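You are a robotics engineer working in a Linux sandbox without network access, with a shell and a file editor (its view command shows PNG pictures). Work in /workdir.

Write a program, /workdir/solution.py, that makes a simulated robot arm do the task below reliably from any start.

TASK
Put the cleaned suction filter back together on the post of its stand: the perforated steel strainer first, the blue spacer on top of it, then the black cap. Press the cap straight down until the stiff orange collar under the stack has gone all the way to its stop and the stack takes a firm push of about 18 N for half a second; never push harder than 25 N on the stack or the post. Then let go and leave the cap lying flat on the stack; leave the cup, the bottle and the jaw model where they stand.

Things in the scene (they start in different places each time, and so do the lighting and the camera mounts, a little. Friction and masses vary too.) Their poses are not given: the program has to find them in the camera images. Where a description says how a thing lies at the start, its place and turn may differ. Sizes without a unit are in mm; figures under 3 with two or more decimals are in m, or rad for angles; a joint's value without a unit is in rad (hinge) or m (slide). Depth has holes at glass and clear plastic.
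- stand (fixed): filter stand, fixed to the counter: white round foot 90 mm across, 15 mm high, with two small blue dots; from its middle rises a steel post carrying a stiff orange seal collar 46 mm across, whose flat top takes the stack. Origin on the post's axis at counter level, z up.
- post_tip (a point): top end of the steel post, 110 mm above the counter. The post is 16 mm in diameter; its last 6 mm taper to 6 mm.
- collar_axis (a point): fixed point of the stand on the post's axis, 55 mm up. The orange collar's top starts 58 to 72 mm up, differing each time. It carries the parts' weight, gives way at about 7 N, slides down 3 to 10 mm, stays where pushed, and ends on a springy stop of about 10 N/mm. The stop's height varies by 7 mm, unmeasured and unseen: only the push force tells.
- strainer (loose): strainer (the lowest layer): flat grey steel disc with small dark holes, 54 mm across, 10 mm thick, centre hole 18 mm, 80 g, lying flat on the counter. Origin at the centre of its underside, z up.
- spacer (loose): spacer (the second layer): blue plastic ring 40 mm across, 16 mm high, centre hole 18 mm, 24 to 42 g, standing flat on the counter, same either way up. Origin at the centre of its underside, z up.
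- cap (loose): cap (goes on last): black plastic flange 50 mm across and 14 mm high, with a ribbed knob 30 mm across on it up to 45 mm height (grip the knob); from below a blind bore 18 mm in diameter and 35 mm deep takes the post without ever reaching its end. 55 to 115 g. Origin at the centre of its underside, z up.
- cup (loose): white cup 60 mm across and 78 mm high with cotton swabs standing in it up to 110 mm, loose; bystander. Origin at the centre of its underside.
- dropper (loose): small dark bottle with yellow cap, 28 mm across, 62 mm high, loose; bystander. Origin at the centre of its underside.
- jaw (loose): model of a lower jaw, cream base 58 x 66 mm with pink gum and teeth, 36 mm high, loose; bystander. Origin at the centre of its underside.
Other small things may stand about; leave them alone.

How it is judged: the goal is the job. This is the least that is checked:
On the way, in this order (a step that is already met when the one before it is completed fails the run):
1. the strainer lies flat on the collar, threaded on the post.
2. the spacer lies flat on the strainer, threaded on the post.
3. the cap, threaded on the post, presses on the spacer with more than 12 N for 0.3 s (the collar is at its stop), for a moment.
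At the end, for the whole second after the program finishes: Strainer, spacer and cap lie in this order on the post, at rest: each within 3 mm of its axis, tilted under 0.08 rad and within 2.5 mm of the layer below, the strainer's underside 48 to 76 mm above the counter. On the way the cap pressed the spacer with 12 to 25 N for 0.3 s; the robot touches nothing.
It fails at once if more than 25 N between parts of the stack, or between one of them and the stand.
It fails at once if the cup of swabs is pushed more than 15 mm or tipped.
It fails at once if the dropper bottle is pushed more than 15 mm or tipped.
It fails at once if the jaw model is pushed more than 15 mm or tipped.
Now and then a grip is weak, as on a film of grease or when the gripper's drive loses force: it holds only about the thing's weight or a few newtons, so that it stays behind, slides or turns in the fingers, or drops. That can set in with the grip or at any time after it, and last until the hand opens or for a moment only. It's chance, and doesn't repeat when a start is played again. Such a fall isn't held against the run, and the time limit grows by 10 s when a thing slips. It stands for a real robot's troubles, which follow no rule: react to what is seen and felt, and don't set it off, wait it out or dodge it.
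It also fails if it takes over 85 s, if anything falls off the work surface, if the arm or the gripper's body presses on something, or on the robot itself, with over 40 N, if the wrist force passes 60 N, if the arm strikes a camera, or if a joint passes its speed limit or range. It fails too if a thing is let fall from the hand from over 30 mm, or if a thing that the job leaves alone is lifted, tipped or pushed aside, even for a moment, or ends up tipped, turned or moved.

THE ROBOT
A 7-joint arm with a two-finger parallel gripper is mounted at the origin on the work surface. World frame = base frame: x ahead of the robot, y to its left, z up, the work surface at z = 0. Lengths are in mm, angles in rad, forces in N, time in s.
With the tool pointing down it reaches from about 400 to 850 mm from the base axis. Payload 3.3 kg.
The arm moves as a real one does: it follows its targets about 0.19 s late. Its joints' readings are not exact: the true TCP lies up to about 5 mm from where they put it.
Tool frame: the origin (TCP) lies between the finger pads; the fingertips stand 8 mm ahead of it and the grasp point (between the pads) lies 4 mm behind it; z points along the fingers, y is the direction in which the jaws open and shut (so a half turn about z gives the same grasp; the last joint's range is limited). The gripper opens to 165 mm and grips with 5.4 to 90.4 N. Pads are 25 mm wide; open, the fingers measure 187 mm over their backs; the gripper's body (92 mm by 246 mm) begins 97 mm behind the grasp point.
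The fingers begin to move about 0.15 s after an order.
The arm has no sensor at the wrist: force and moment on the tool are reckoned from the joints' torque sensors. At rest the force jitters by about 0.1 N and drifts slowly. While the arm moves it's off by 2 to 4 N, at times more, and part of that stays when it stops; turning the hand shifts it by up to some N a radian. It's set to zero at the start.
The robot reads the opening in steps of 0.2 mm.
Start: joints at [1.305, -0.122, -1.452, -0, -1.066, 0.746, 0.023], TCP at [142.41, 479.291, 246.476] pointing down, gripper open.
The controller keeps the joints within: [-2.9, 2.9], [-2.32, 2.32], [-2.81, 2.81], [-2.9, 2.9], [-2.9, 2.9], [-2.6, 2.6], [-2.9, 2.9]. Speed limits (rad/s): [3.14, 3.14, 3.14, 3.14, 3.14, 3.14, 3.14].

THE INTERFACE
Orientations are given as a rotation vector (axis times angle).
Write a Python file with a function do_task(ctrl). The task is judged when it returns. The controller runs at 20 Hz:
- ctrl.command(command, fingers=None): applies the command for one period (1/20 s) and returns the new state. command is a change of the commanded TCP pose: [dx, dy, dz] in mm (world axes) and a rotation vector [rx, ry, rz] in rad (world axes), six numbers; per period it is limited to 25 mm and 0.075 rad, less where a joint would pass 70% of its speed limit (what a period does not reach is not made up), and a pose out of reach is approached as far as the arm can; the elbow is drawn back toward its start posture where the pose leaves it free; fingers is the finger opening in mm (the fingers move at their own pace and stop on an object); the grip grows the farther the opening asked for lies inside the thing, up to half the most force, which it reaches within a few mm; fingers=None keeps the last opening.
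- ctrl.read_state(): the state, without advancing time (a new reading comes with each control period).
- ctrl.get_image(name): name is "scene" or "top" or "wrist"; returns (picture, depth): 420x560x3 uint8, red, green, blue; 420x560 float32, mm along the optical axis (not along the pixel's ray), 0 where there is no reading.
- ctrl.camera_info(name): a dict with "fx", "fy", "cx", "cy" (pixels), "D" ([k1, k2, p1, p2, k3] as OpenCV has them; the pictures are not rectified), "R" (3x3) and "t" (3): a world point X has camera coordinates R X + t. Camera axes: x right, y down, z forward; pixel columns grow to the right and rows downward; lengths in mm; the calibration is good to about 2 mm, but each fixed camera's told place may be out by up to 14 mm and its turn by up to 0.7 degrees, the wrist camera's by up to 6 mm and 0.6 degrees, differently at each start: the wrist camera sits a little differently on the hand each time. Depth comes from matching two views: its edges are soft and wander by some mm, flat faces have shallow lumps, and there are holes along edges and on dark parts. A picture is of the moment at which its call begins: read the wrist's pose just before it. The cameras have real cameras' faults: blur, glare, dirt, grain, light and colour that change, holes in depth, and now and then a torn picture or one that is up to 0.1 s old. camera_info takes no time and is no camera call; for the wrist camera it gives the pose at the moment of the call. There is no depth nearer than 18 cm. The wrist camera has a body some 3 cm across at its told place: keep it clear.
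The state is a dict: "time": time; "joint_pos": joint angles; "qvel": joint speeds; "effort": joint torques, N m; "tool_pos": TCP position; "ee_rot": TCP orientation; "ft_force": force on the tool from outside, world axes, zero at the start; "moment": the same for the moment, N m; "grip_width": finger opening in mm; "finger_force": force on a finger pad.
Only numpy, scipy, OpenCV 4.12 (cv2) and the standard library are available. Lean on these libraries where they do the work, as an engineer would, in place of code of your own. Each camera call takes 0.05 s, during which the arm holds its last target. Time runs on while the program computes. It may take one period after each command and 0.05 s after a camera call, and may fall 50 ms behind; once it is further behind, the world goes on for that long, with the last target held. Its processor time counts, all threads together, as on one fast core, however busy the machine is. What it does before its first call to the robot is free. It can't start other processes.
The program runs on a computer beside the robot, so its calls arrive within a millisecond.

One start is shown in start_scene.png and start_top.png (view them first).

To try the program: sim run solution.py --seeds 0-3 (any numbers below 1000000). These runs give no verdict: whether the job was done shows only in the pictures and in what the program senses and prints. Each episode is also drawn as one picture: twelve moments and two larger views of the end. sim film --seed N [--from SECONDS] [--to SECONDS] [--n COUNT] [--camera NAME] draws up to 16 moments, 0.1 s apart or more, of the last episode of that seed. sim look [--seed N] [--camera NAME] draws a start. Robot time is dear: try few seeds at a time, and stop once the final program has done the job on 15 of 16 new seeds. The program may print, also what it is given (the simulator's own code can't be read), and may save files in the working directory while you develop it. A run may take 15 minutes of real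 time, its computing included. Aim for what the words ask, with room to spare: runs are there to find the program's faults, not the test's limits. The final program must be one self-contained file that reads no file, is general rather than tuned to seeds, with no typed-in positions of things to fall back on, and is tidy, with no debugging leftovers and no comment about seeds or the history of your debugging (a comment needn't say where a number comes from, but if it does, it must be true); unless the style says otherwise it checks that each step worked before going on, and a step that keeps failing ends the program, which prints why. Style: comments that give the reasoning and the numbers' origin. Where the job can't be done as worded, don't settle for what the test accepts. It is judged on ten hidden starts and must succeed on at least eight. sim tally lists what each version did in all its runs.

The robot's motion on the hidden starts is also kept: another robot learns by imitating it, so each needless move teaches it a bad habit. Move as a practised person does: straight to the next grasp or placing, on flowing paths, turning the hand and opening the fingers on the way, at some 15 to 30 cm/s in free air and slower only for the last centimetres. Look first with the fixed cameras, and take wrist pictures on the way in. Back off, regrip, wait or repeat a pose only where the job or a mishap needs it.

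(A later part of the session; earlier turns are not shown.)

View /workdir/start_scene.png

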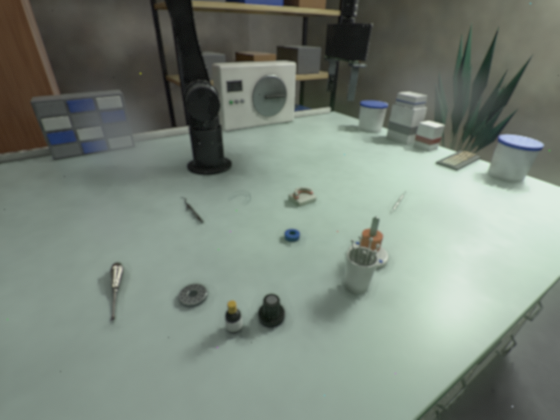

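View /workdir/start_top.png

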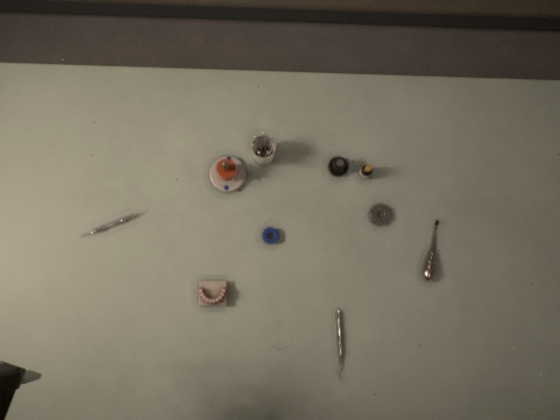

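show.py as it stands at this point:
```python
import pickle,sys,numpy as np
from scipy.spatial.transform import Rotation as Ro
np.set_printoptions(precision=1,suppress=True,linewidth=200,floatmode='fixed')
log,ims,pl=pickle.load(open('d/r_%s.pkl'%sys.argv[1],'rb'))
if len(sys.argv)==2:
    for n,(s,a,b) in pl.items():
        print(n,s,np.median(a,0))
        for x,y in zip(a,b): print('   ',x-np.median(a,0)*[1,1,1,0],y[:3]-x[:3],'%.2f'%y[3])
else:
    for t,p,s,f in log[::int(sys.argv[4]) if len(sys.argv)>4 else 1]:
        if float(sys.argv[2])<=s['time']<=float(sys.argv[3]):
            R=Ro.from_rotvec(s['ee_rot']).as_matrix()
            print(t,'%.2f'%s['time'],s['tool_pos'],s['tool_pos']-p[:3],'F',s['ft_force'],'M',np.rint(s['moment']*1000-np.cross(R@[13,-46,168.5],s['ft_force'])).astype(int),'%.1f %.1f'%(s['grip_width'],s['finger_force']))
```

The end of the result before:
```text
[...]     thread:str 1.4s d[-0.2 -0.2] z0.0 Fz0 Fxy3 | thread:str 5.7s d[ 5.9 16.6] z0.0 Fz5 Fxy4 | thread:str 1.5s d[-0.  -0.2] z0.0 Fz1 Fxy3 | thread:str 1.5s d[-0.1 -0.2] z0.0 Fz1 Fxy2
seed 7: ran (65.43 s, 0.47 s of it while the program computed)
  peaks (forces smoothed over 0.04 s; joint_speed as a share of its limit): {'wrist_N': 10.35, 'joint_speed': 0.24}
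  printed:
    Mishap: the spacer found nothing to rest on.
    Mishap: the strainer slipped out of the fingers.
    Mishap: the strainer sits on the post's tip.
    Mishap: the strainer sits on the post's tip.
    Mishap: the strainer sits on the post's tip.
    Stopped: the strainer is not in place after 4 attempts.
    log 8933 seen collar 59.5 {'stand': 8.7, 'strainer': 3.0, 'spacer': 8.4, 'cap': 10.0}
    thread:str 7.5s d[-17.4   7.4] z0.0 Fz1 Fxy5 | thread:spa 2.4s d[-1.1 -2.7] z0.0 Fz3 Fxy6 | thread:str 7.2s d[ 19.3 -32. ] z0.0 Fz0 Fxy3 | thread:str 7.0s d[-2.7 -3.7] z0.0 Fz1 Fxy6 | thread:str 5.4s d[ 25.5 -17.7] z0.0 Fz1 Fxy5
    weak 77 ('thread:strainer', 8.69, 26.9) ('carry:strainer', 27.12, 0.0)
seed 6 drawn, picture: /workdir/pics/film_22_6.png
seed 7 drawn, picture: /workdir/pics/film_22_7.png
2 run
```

```bash
cd /workdir; sed -i 's/\[13,-46,168.5\]/[0,0,229]/' show.py; python3 show.py 8880 0 50 | grep thread:str | sed -n '12,30p;40,110p'; echo; python3 show.py 8933 0 50 | grep thread:str | sed -n '10,75p'
```

View /workdir/pics/film_22_7.png

```text
thread:strainer 6.78 [419.4 197.2 121.7] [-0.3 -0.3  1.8] F [-0.3 -1.1 12.1] M [ 196   -4 -278] 53.2 45.2
thread:strainer 6.83 [419.4 197.2 121.7] [-0.2 -0.3  1.9] F [ 0.0 -1.1 11.7] M [ 134   45 -332] 53.2 45.2
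thread:strainer 6.88 [419.4 197.2 121.7] [-0.2 -0.3  1.9] F [ 0.1 -1.0 11.9] M [ 126   35 -338] 53.2 45.2
thread:strainer 6.93 [419.4 197.2 121.7] [-0.2 -0.3  1.9] F [ 0.2 -1.2 11.9] M [ 160   59 -347] 53.2 45.2
thread:strainer 6.98 [419.4 197.2 121.7] [-0.2 -0.3  1.9] F [ 0.1 -1.1 11.9] M [ 143   43 -361] 53.2 45.2
thread:strainer 7.03 [419.4 197.2 121.7] [-0.2 -0.3  1.9] F [ 0.0 -1.1 11.9] M [ 172   45 -339] 53.2 45.2
thread:strainer 7.08 [419.4 197.2 121.7] [-0.2 -0.3  1.9] F [-0.0 -1.2 11.9] M [ 174   27 -329] 53.2 45.2
thread:strainer 7.13 [419.4 197.2 121.7] [-0.2 -0.3  1.4] F [-0.1 -1.3 11.9] M [ 190   25 -331] 53.2 45.2
thread:strainer 7.18 [419.4 197.2 121.7] [-0.2 -0.3  0.9] F [ 0.1 -1.4 12.1] M [ 198   36 -333] 53.2 45.2
thread:strainer 7.23 [419.4 197.2 121.7] [-0.2 -0.3  0.4] F [-0.0 -1.4 12.1] M [ 220   29 -319] 53.2 45.2
thread:strainer 7.28 [419.4 197.2 121.7] [-0.2 -0.3 -0.1] F [ 0.1 -1.5 12.2] M [ 231   37 -338] 53.2 45.2
thread:strainer 7.33 [419.4 197.2 121.7] [-0.2 -0.3 -0.6] F [ 0.1 -1.2 12.2] M [ 229   55 -331] 53.2 45.2
thread:strainer 7.38 [419.4 197.2 121.7] [-0.2 -0.3 -1.1] F [ 0.4 -1.4 12.1] M [ 243   50 -362] 53.2 45.2
thread:strainer 7.43 [419.4 197.2 121.7] [-0.2 -0.3 -1.6] F [ 0.9 -0.8 11.4] M [ 221   33 -368] 53.2 45.2
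thread:strainer 7.48 [419.5 197.2 121.8] [-0.2 -0.3 -2.0] F [ 1.1 -1.6  9.7] M [ 347   26 -354] 53.2 45.2
thread:strainer 7.53 [419.5 197.2 121.9] [-0.2 -0.3 -2.4] F [ 1.6 -2.0  8.0] M [ 356   61 -411] 53.2 45.2
thread:strainer 7.58 [419.5 197.2 122.0] [-0.1 -0.3 -2.8] F [ 1.7 -2.0  6.3] M [ 318   79 -410] 53.2 45.2
thread:strainer 16.81 [420.6 196.4 134.6] [ 0.7 -0.8  7.7] F [-0.2 -3.0 -0.6] M [ 332  -38 -127] 53.2 45.2
thread:strainer 16.86 [420.1 197.0 132.2] [ 0.1 -0.2  6.3] F [-0.1 -2.9  0.6] M [ 488  -48 -143] 53.2 45.2
thread:strainer 17.36 [419.9 197.0 121.8] [ 0.0 -0.3  1.8] F [-0.2 -1.2 12.2] M [ 241  -35 -273] 53.2 45.2
thread:strainer 17.41 [419.9 197.0 121.8] [ 0.1 -0.3  1.9] F [ 0.4 -1.1 12.3] M [ 317   30 -353] 53.2 45.2
thread:strainer 17.46 [419.9 197.0 121.8] [ 0.1 -0.4  1.9] F [ 0.3 -1.1 12.4] M [ 318   26 -326] 53.2 45.2
thread:strainer 17.51 [419.9 197.0 121.8] [ 0.1 -0.4  1.9] F [ 0.3 -1.1 12.4] M [ 349   10 -342] 53.2 45.2
thread:strainer 17.56 [419.9 197.0 121.8] [ 0.1 -0.4  1.9] F [ 0.2 -1.2 12.2] M [ 292  -13 -295] 53.2 45.2
thread:strainer 17.61 [419.9 197.0 121.8] [ 0.2 -0.5  1.9] F [ 0.1 -1.3 11.8] M [ 229   -8 -294] 53.2 45.2
thread:strainer 17.66 [419.9 197.0 121.8] [ 0.2 -0.5  1.9] F [ 0.1 -1.3 11.8] M [ 233  -12 -297] 53.2 45.2
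thread:strainer 17.71 [419.9 197.0 121.8] [ 0.2 -0.5  1.4] F [ 0.1 -1.4 11.7] M [ 183    5 -303] 53.2 45.2
thread:strainer 17.76 [419.9 197.0 121.8] [ 0.2 -0.5  0.9] F [-0.0 -1.4 11.8] M [ 218   -5 -276] 53.2 45.2
thread:strainer 17.81 [419.9 197.0 121.8] [ 0.2 -0.5  0.4] F [ 0.0 -1.6 11.7] M [ 221  -13 -292] 53.2 45.2
thread:strainer 17.86 [419.9 197.0 121.8] [ 0.2 -0.5 -0.1] F [ 0.2 -1.6 11.6] M [ 210   39 -304] 53.2 45.2
thread:strainer 17.91 [419.9 197.0 121.8] [ 0.2 -0.5 -0.6] F [ 0.1 -1.5 11.7] M [ 201  -19 -317] 53.2 45.2
thread:strainer 17.96 [419.9 197.0 121.8] [ 0.2 -0.5 -1.1] F [ 0.4 -1.3 11.0] M [ 156  -16 -269] 53.2 45.2
thread:strainer 18.01 [419.8 197.0 121.8] [ 0.1 -0.5 -1.6] F [ 0.5 -1.3 10.6] M [ 128  -29 -196] 53.2 45.2
thread:strainer 18.06 [419.8 197.0 121.9] [ 0.1 -0.5 -2.1] F [ 0.5 -1.3  9.7] M [ 145  -24 -189] 53.2 45.2
thread:strainer 18.11 [419.9 197.0 122.0] [ 0.1 -0.5 -2.5] F [ 0.6 -1.2  7.6] M [  64   -6 -174] 53.2 45.2
thread:strainer 18.16 [419.9 197.0 122.1] [ 0.2 -0.5 -2.9] F [ 0.1 -1.9  6.5] M [ 196  -31 -108] 53.2 45.2
thread:strainer 18.21 [419.9 197.1 122.2] [ 0.2 -0.4 -3.3] F [ 1.0 -0.8  5.9] M [ 250    5 -220] 53.2 45.2
thread:strainer 18.26 [420.0 197.1 122.3] [ 0.5 -0.9 -3.1] F [ 0.5 -1.2  4.8] M [ 376  -37 -155] 53.2 45.2
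thread:strainer 18.31 [420.0 197.1 122.4] [ 0.8 -1.4 -3.0] F [ 0.5 -1.6  3.7] M [ 489  -63 -131] 53.2 45.2
thread:strainer 18.36 [419.9 197.1 122.6] [ 1.0 -1.9 -2.9] F [ 0.4 -1.9  1.2] M [385 -20 -88] 53.2 45.2
thread:strainer 18.41 [419.5 196.9 122.7] [ 0.8 -2.6 -2.7] F [ 1.9 -0.6  1.2] M [ 420   66 -380] 53.2 45.2
thread:strainer 18.46 [419.1 196.8 122.9] [ 0.7 -3.2 -2.5] F [ 1.3 -2.1 -0.5] M [ 235   72 -326] 53.2 45.2
thread:strainer 18.51 [418.9 196.9 123.2] [ 0.8 -3.5 -2.3] F [ 1.4 -2.1 -0.1] M [ 325   72 -334] 53.2 45.2
thread:strainer 18.56 [418.9 197.4 123.5] [ 1.0 -3.5 -1.9] F [ 1.9 -3.2 -0.1] M [ 396  154 -408] 53.2 45.2
thread:strainer 18.61 [418.8 198.3 123.9] [ 1.1 -3.1 -1.5] F [ 0.3 -1.9 -1.0] M [ 83  37 -96] 53.2 45.2
thread:strainer 18.66 [418.5 199.1 124.3] [ 1.2 -2.8 -1.2] F [ 0.7 -2.6 -1.2] M [ 143   68 -222] 53.2 45.2
thread:strainer 18.71 [418.3 199.9 124.6] [ 1.2 -2.6 -0.9] F [ 3.0 -3.8 -1.4] M [ 177  282 -626] 53.2 45.2
thread:strainer 18.76 [418.0 200.5 124.8] [ 1.1 -2.4 -0.6] F [ 1.7 -4.4 -1.5] M [ 230  175 -428] 53.2 45.2
thread:strainer 18.81 [417.7 201.2 125.0] [ 1.1 -2.2 -0.5] F [ 1.3 -4.8 -1.0] M [ 357  117 -387] 53.2 45.2
thread:strainer 18.86 [417.4 201.8 125.1] [ 1.1 -2.1 -0.3] F [ 0.6 -4.8 -2.3] M [ 120  104 -268] 53.2 45.2
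thread:strainer 18.91 [417.1 202.4 125.2] [ 1.0 -2.0 -0.2] F [ 2.4 -3.7 -2.2] M [  39  249 -557] 53.2 45.2
thread:strainer 18.96 [416.8 203.0 125.3] [ 0.8 -1.5  0.9] F [ 1.1 -3.3  0.2] M [ 442   43 -324] 53.2 45.2
thread:strainer 19.01 [416.6 203.5 125.3] [ 0.5 -0.9  1.9] F [ 0.9 -3.8 -0.7] M [ 291   52 -304] 53.2 45.2
thread:strainer 19.06 [416.3 203.9 125.3] [ 0.3 -0.5  2.9] F [ 1.5 -2.4 -1.3] M [ 126  130 -358] 53.2 45.2
thread:strainer 19.11 [416.2 204.4 125.3] [ 0.1 -0.0  3.9] F [ 2.9 -3.1 -0.6] M [ 271  240 -608] 53.2 45.2
thread:strainer 19.16 [416.0 204.8 125.3] [-0.0  0.3  4.9] F [ 3.5 -1.7 -0.2] M [ 189  266 -709] 53.2 45.2
thread:strainer 19.21 [416.1 205.2 124.9] [0.1 0.8 5.5] F [ 3.2 -2.2  0.1] M [ 284  231 -654] 53.2 45.2
thread:strainer 19.26 [416.2 205.5 124.1] [0.1 1.1 5.6] F [ 2.3 -2.9  0.0] M [ 359  162 -479] 53.2 45.2
thread:strainer 19.31 [416.1 205.7 123.0] [-0.0  1.3  5.6] F [ 3.0 -1.8  1.4] M [ 524  182 -595] 53.2 45.2
thread:strainer 19.36 [415.9 205.7 122.4] [-0.2  1.3  5.9] F [ 0.9 -2.4  8.2] M [ 548  -36 -314] 53.2 45.2
thread:strainer 19.41 [415.8 205.7 122.2] [-0.2  1.3  1.7] F [ 0.7 -2.8 14.6] M [ 458  -60 -434] 53.2 45.2
thread:strainer 19.46 [415.9 205.7 122.2] [-0.2  1.3  1.9] F [ 0.6 -3.7 15.5] M [ 524    2 -497] 53.2 45.2
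thread:strainer 19.51 [415.9 205.7 122.2] [-0.2  1.3  1.9] F [ 0.3 -3.7 15.6] M [ 501  -46 -504] 53.2 45.2
thread:strainer 19.56 [415.9 205.7 122.2] [-0.2  1.4  1.9] F [ 0.5 -3.8 15.5] M [ 533   -5 -491] 53.2 45.2
thread:strainer 19.61 [415.9 205.7 122.2] [-0.1  1.4  1.9] F [ 0.5 -3.9 15.5] M [ 536   -7 -511] 53.2 45.2
thread:strainer 19.66 [415.9 205.7 122.2] [-0.1  1.4  1.9] F [ 0.8 -3.7 15.4] M [ 517   -1 -516] 53.2 45.2
thread:strainer 19.71 [415.9 205.7 122.2] [-0.1  1.4  1.9] F [ 0.7 -3.8 15.0] M [ 586  -33 -494] 53.2 45.2
thread:strainer 19.76 [415.8 205.7 122.2] [-0.1  1.4  1.4] F [ 0.9 -3.8 15.1] M [ 658  -35 -504] 53.2 45.2
thread:strainer 19.81 [415.8 205.7 122.2] [-0.1  1.4  0.9] F [ 1.0 -3.7 14.6] M [ 660  -55 -501] 53.2 45.2
thread:strainer 19.86 [415.8 205.7 122.2] [-0.1  1.4  0.4] F [ 1.3 -3.4 14.2] M [ 683  -36 -481] 53.2 45.2
thread:strainer 19.91 [415.8 205.7 122.2] [-0.1  1.4 -0.0] F [ 1.9 -2.9 13.5] M [ 661   -9 -510] 53.2 45.2
thread:strainer 19.96 [415.8 205.7 122.3] [-0.1  1.4 -0.5] F [ 1.7 -3.2 11.9] M [ 675  -23 -479] 53.2 45.2
thread:strainer 20.01 [415.9 205.7 122.3] [-0.1  1.4 -0.9] F [ 1.5 -2.8 10.3] M [ 676  -29 -410] 53.2 45.2
thread:strainer 20.06 [415.9 205.7 122.4] [-0.1  1.4 -1.4] F [ 1.7 -2.1  7.9] M [ 513   28 -403] 53.2 45.2
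thread:strainer 20.11 [415.9 205.8 122.4] [-0.0  1.5 -1.8] F [ 1.6 -2.2  6.2] M [ 511   39 -386] 53.2 45.2
thread:strainer 20.16 [415.9 205.8 122.5] [-0.0  1.5 -2.3] F [ 1.8 -1.9  4.8] M [ 569   44 -406] 53.2 45.2
thread:strainer 20.21 [415.9 205.7 122.6] [-0.5  1.0 -2.2] F [ 2.4 -1.8  2.2] M [ 576  125 -393] 53.2 45.2
thread:strainer 20.26 [415.3 205.2 122.7] [-1.5  0.1 -2.0] F [ 0.8 -1.1  0.3] M [ 351    2 -186] 53.2 45.2
thread:strainer 20.31 [414.7 204.8 123.2] [-2.4 -0.8 -1.6] F [ 0.7 -3.5  0.1] M [ 491    9 -258] 53.2 45.2
thread:strainer 20.36 [414.4 204.5 123.9] [-3.2 -1.5 -0.9] F [ 0.4 -2.8 -1.8] M [  36   63 -221] 53.2 45.2
thread:strainer 20.41 [414.9 204.7 124.3] [-3.0 -1.6 -0.5] F [-0.3 -1.4 -0.1] M [243 -43   3] 53.2 45.2
thread:strainer 20.46 [415.8 205.2 124.6] [-2.6 -1.6 -0.2] F [-0.3 -2.3 -0.3] M [256 -24 -22] 53.2 45.2
thread:strainer 20.51 [416.7 205.6 124.7] [-2.1 -1.6 -0.1] F [-0.9 -4.3 -0.6] M [376 -75   9] 53.2 45.2
thread:strainer 20.56 [417.6 206.1 124.7] [-1.6 -1.5 -0.0] F [ 0.1 -5.4  1.9] M [ 886  -75 -209] 53.2 45.2
thread:strainer 20.61 [418.2 206.4 124.8] [-1.4 -1.6  0.0] F [ 0.0 -4.7 -0.3] M [ 462  -20 -182] 53.2 45.2
thread:strainer 20.66 [418.6 206.6 124.8] [-1.4 -1.8 -0.0] F [ 0.5 -3.7 -0.9] M [ 288   52 -229] 53.2 45.2
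thread:strainer 20.71 [419.1 206.9 124.7] [-1.3 -1.9 -0.0] F [ 0.4 -2.4 -1.5] M [  72   52 -144] 53.2 45.2
thread:strainer 20.76 [419.6 207.1 124.7] [-1.2 -2.1 -0.0] F [ 0.5 -3.3 -1.0] M [ 232   33 -197] 53.2 45.2
thread:strainer 20.81 [420.1 207.4 124.7] [-1.1 -2.2 -0.0] F [ 0.5 -2.3 -1.6] M [  40   63 -160] 53.2 45.2
thread:strainer 20.86 [420.5 207.8 124.7] [-1.1 -2.3 -0.0] F [-0.4 -3.8 -0.5] M [381 -43 -34] 53.2 45.2

thread:strainer 5.29 [607.9 116.1 122.9] [0.9 0.5 5.2] F [-2.7 -4.2  0.6] M [ 451 -213  189] 53.2 45.2
thread:strainer 5.34 [607.7 116.1 122.1] [0.6 0.5 5.4] F [-1.4 -3.0  6.9] M [353 -63 220] 53.2 45.2
thread:strainer 5.39 [607.6 116.1 121.8] [0.6 0.5 1.6] F [-1.1 -1.9  9.6] M [307 -39 188] 53.2 45.2
thread:strainer 5.44 [607.5 116.1 121.7] [0.5 0.5 1.8] F [-1.1 -1.3 10.1] M [234   3 159] 53.2 45.2
thread:strainer 5.49 [607.5 116.1 121.7] [0.5 0.4 1.9] F [-1.6 -0.8  9.6] M [ 195 -108  120] 53.2 45.2
thread:strainer 5.54 [607.5 116.1 121.7] [0.5 0.3 1.9] F [-1.7 -0.6  9.5] M [189 -97 112] 53.2 45.2
thread:strainer 5.59 [607.5 116.1 121.7] [0.5 0.2 1.9] F [-1.9 -0.7  9.4] M [ 187 -143  100] 53.2 45.2
thread:strainer 5.64 [607.5 116.1 121.7] [0.5 0.1 1.9] F [-1.5 -1.1  9.3] M [ 192 -117  112] 53.2 45.2
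thread:strainer 5.69 [607.5 116.1 121.7] [0.5 0.0 1.9] F [-1.1 -1.6  9.6] M [205 -33 137] 53.2 45.2
thread:strainer 5.74 [607.5 116.1 121.7] [0.5 0.0 1.9] F [-1.0 -1.9  9.9] M [209 -26 148] 53.2 45.2
thread:strainer 5.79 [607.5 116.1 121.7] [0.5 0.0 1.4] F [-1.1 -1.6  9.9] M [136 -52 114] 53.2 45.2
thread:strainer 5.84 [607.5 116.2 121.7] [0.5 0.0 0.9] F [-1.1 -1.7  9.3] M [ 162 -107  127] 53.2 45.2
thread:strainer 5.89 [607.5 116.2 121.7] [0.5 0.1 0.4] F [-0.7 -1.5  9.4] M [126 -62 107] 53.2 45.2
thread:strainer 5.94 [607.5 116.2 121.7] [ 0.5  0.1 -0.1] F [-0.9 -1.6  9.5] M [127 -69 107] 53.2 45.2
thread:strainer 5.99 [607.6 116.2 121.7] [ 0.5  0.1 -0.5] F [-0.3 -1.8  8.8] M [147 -17 118] 53.2 45.2
thread:strainer 6.04 [607.6 116.2 121.9] [ 0.5  0.0 -0.9] F [-0.1 -2.6  8.3] M [195  31 148] 53.2 45.2
thread:strainer 6.09 [607.6 116.2 122.0] [ 0.6  0.0 -1.3] F [-1.0 -2.5  6.8] M [187 -78 123] 53.2 45.2
thread:strainer 6.14 [607.7 116.1 122.1] [ 0.6  0.0 -1.7] F [-0.9 -2.3  5.3] M [ 195 -109  110] 53.2 45.2
thread:strainer 6.19 [607.7 116.1 122.2] [ 1.2 -0.2 -1.6] F [-1.0 -1.8  3.7] M [ 165 -129   80] 53.2 45.2
thread:strainer 6.24 [607.8 116.1 122.3] [ 1.8 -0.5 -1.5] F [-0.8 -2.6  3.1] M [262 -96 143] 53.2 45.2
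thread:strainer 6.29 [607.7 116.1 122.3] [ 2.3 -0.7 -1.5] F [-1.0 -2.4  3.7] M [ 220 -139  111] 53.2 45.2
thread:strainer 6.34 [607.5 116.1 122.3] [ 2.6 -1.0 -1.5] F [-0.6 -2.6  3.7] M [ 250 -136  131] 53.2 45.2
thread:strainer 6.39 [607.1 116.0 122.3] [ 2.8 -1.3 -1.5] F [-1.2 -2.6  4.8] M [ 211 -140  112] 53.2 45.2
thread:strainer 6.44 [606.6 116.0 122.4] [ 2.8 -1.6 -1.4] F [-0.4 -3.8  3.7] M [352  10 220] 53.2 45.2
thread:strainer 6.49 [606.0 115.9 122.7] [ 2.8 -1.9 -1.1] F [-0.3 -3.2  1.8] M [302 107 192] 53.2 45.2
thread:strainer 6.54 [605.4 115.9 122.9] [ 2.7 -2.2 -0.9] F [ 0.4 -3.2  0.5] M [326 135 199] 53.2 45.2
thread:strainer 6.59 [604.7 115.9 123.1] [ 2.6 -2.4 -0.7] F [ 0.9 -4.3  2.2] M [433 291 252] 53.2 45.2
thread:strainer 6.64 [603.9 116.4 123.2] [ 2.3 -2.1 -0.6] F [ 3.1 -3.9  1.6] M [384 513 324] 53.2 45.2
thread:strainer 6.69 [603.1 116.9 123.3] [ 2.0 -1.9 -0.5] F [ 1.5 -1.5 -0.6] M [180 181 139] 53.2 45.2
thread:strainer 6.74 [602.4 117.4 123.4] [ 1.9 -1.6 -0.4] F [-0.1 -3.6 -1.5] M [440 -48 208] 53.2 45.2
thread:strainer 6.79 [601.9 117.9 123.5] [ 1.9 -1.4 -0.3] F [-0.3 -4.9 -1.0] M [561 -52 291] 53.2 45.2
thread:strainer 6.84 [601.3 118.3 123.6] [ 1.9 -1.2 -0.2] F [ 1.0 -3.8 -0.9] M [443 116 255] 53.2 45.2
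thread:strainer 6.89 [600.8 118.7 123.7] [ 1.9 -1.0 -0.1] F [ 1.3 -4.0 -0.6] M [462 174 284] 53.2 45.2
thread:strainer 6.94 [600.2 119.1 123.7] [ 1.9 -0.9 -0.0] F [-0.6 -6.1 -0.0] M [691  -7 362] 53.2 45.2
thread:strainer 6.99 [599.7 119.4 123.8] [ 1.9 -0.8 -0.0] F [-0.9 -5.8  0.3] M [649 -36 326] 53.2 45.2
thread:strainer 7.04 [599.1 119.7 123.8] [ 1.9 -0.8  0.0] F [-0.3 -4.1 -0.9] M [472 -34 246] 53.2 45.2
thread:strainer 7.09 [598.6 119.9 123.8] [ 1.9 -0.8  0.0] F [ 0.4 -4.8 -0.8] M [543  68 311] 53.2 45.2
thread:strainer 7.14 [598.1 120.2 123.8] [ 1.9 -0.7  0.0] F [ 0.5 -3.8 -0.1] M [419  97 244] 53.2 45.2
thread:strainer 7.19 [597.5 120.4 123.8] [ 1.9 -0.7  0.0] F [-0.5 -2.9  0.4] M [307  17 154] 53.2 45.2
thread:strainer 7.24 [597.0 120.7 123.8] [ 1.9 -0.8  0.0] F [-0.2 -3.6  0.6] M [385  67 206] 53.2 45.2
thread:strainer 7.29 [596.5 120.9 123.8] [ 1.9 -0.8  0.0] F [ 0.3 -3.2  0.5] M [339 124 206] 53.2 45.2
thread:strainer 7.34 [595.9 121.2 123.8] [ 1.9 -0.8  0.0] F [ 0.9 -3.5  0.0] M [376 138 237] 53.2 45.2
thread:strainer 7.39 [595.4 121.4 123.8] [ 1.9 -0.8  0.0] F [-1.0 -3.4  1.2] M [347  24 182] 53.2 45.2
thread:strainer 7.44 [594.9 121.6 123.8] [ 1.9 -0.8  0.0] F [ 1.0 -2.7 -0.0] M [281 175 197] 53.2 45.2
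thread:strainer 7.49 [594.3 121.8 123.8] [ 1.9 -0.8  0.0] F [-0.3 -3.9  0.7] M [409  79 240] 53.2 45.2
thread:strainer 7.54 [593.8 122.1 123.8] [ 1.9 -0.8  0.0] F [-0.5 -5.1 -0.5] M [584 -36 306] 53.2 45.2
thread:strainer 7.59 [593.2 122.3 123.8] [ 1.9 -0.8  0.0] F [ 0.2 -4.0  0.5] M [440 107 253] 53.2 45.2
thread:strainer 7.64 [592.7 122.5 123.8] [ 1.9 -0.8  0.0] F [ 2.1 -3.7  0.7] M [382 348 289] 53.2 45.2
thread:strainer 7.69 [592.2 122.7 123.8] [ 1.3 -0.6  1.0] F [ 0.4 -3.5  1.4] M [326 181 227] 53.2 45.2
thread:strainer 7.74 [591.7 123.0 123.8] [ 0.8 -0.4  2.0] F [ 0.1 -2.9  0.1] M [322  59 178] 53.2 45.2
thread:strainer 7.79 [591.4 123.2 123.5] [ 0.5 -0.2  2.7] F [ 0.2 -3.0  0.8] M [304 108 190] 53.2 45.2
thread:strainer 7.84 [591.1 123.4 122.9] [0.3 0.0 3.1] F [ 0.9 -3.7 -0.6] M [434 109 250] 53.2 45.2
thread:strainer 7.89 [590.9 123.6 122.2] [0.0 0.2 3.4] F [-0.8 -4.1  2.1] M [391  -4 222] 53.2 45.2
thread:strainer 7.94 [590.8 123.6 121.5] [-0.1  0.3  3.8] F [-1.4 -3.6  2.6] M [ 371 -115  183] 53.2 45.2
thread:strainer 7.99 [590.7 123.7 120.9] [-0.2  0.3  4.2] F [-0.3 -4.3  3.7] M [441 -27 270] 53.2 45.2
thread:strainer 8.04 [590.6 123.7 120.3] [-0.3  0.4  4.6] F [ 0.6 -5.4  4.5] M [560  70 361] 53.2 45.2
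thread:strainer 8.09 [590.5 123.8 119.8] [-0.4  0.5  1.3] F [-1.0 -3.3  4.8] M [ 269 -152  134] 53.2 45.2
thread:strainer 8.14 [590.5 123.8 119.3] [-0.4  0.5  1.5] F [-1.8 -4.6  4.8] M [ 429 -294  230] 53.2 45.2
thread:strainer 8.19 [590.5 123.8 119.3] [-0.4  0.5  1.9] F [-2.4 -4.9  5.3] M [ 479 -376  233] 53.2 45.2
thread:strainer 8.24 [590.5 123.8 119.3] [-0.4  0.5  1.9] F [-2.0 -5.5  4.5] M [ 551 -351  280] 53.2 45.2
thread:strainer 8.29 [590.5 123.8 119.3] [-0.4  0.5  1.9] F [-1.8 -5.8  4.6] M [ 598 -332  305] 53.2 45.2
thread:strainer 8.34 [590.5 123.8 119.3] [-0.4  0.6  1.9] F [-1.7 -5.5  5.2] M [ 536 -284  300] 53.2 45.2
thread:strainer 8.39 [590.5 123.8 119.3] [-0.4  0.6  1.9] F [-1.8 -5.4  5.0] M [ 517 -312  289] 53.2 45.2
thread:strainer 8.44 [590.5 123.8 119.3] [-0.4  0.7  1.9] F [-1.5 -5.4  5.4] M [ 519 -247  293] 53.2 45.2
thread:strainer 8.49 [590.4 123.8 119.2] [-0.4  0.7  1.9] F [-1.6 -5.7  5.2] M [ 557 -279  312] 53.2 45.2
thread:strainer 8.54 [590.4 123.8 119.2] [-0.4  0.7  1.9] F [-1.5 -5.8  5.8] M [ 563 -236  314] 53.2 45.2
```

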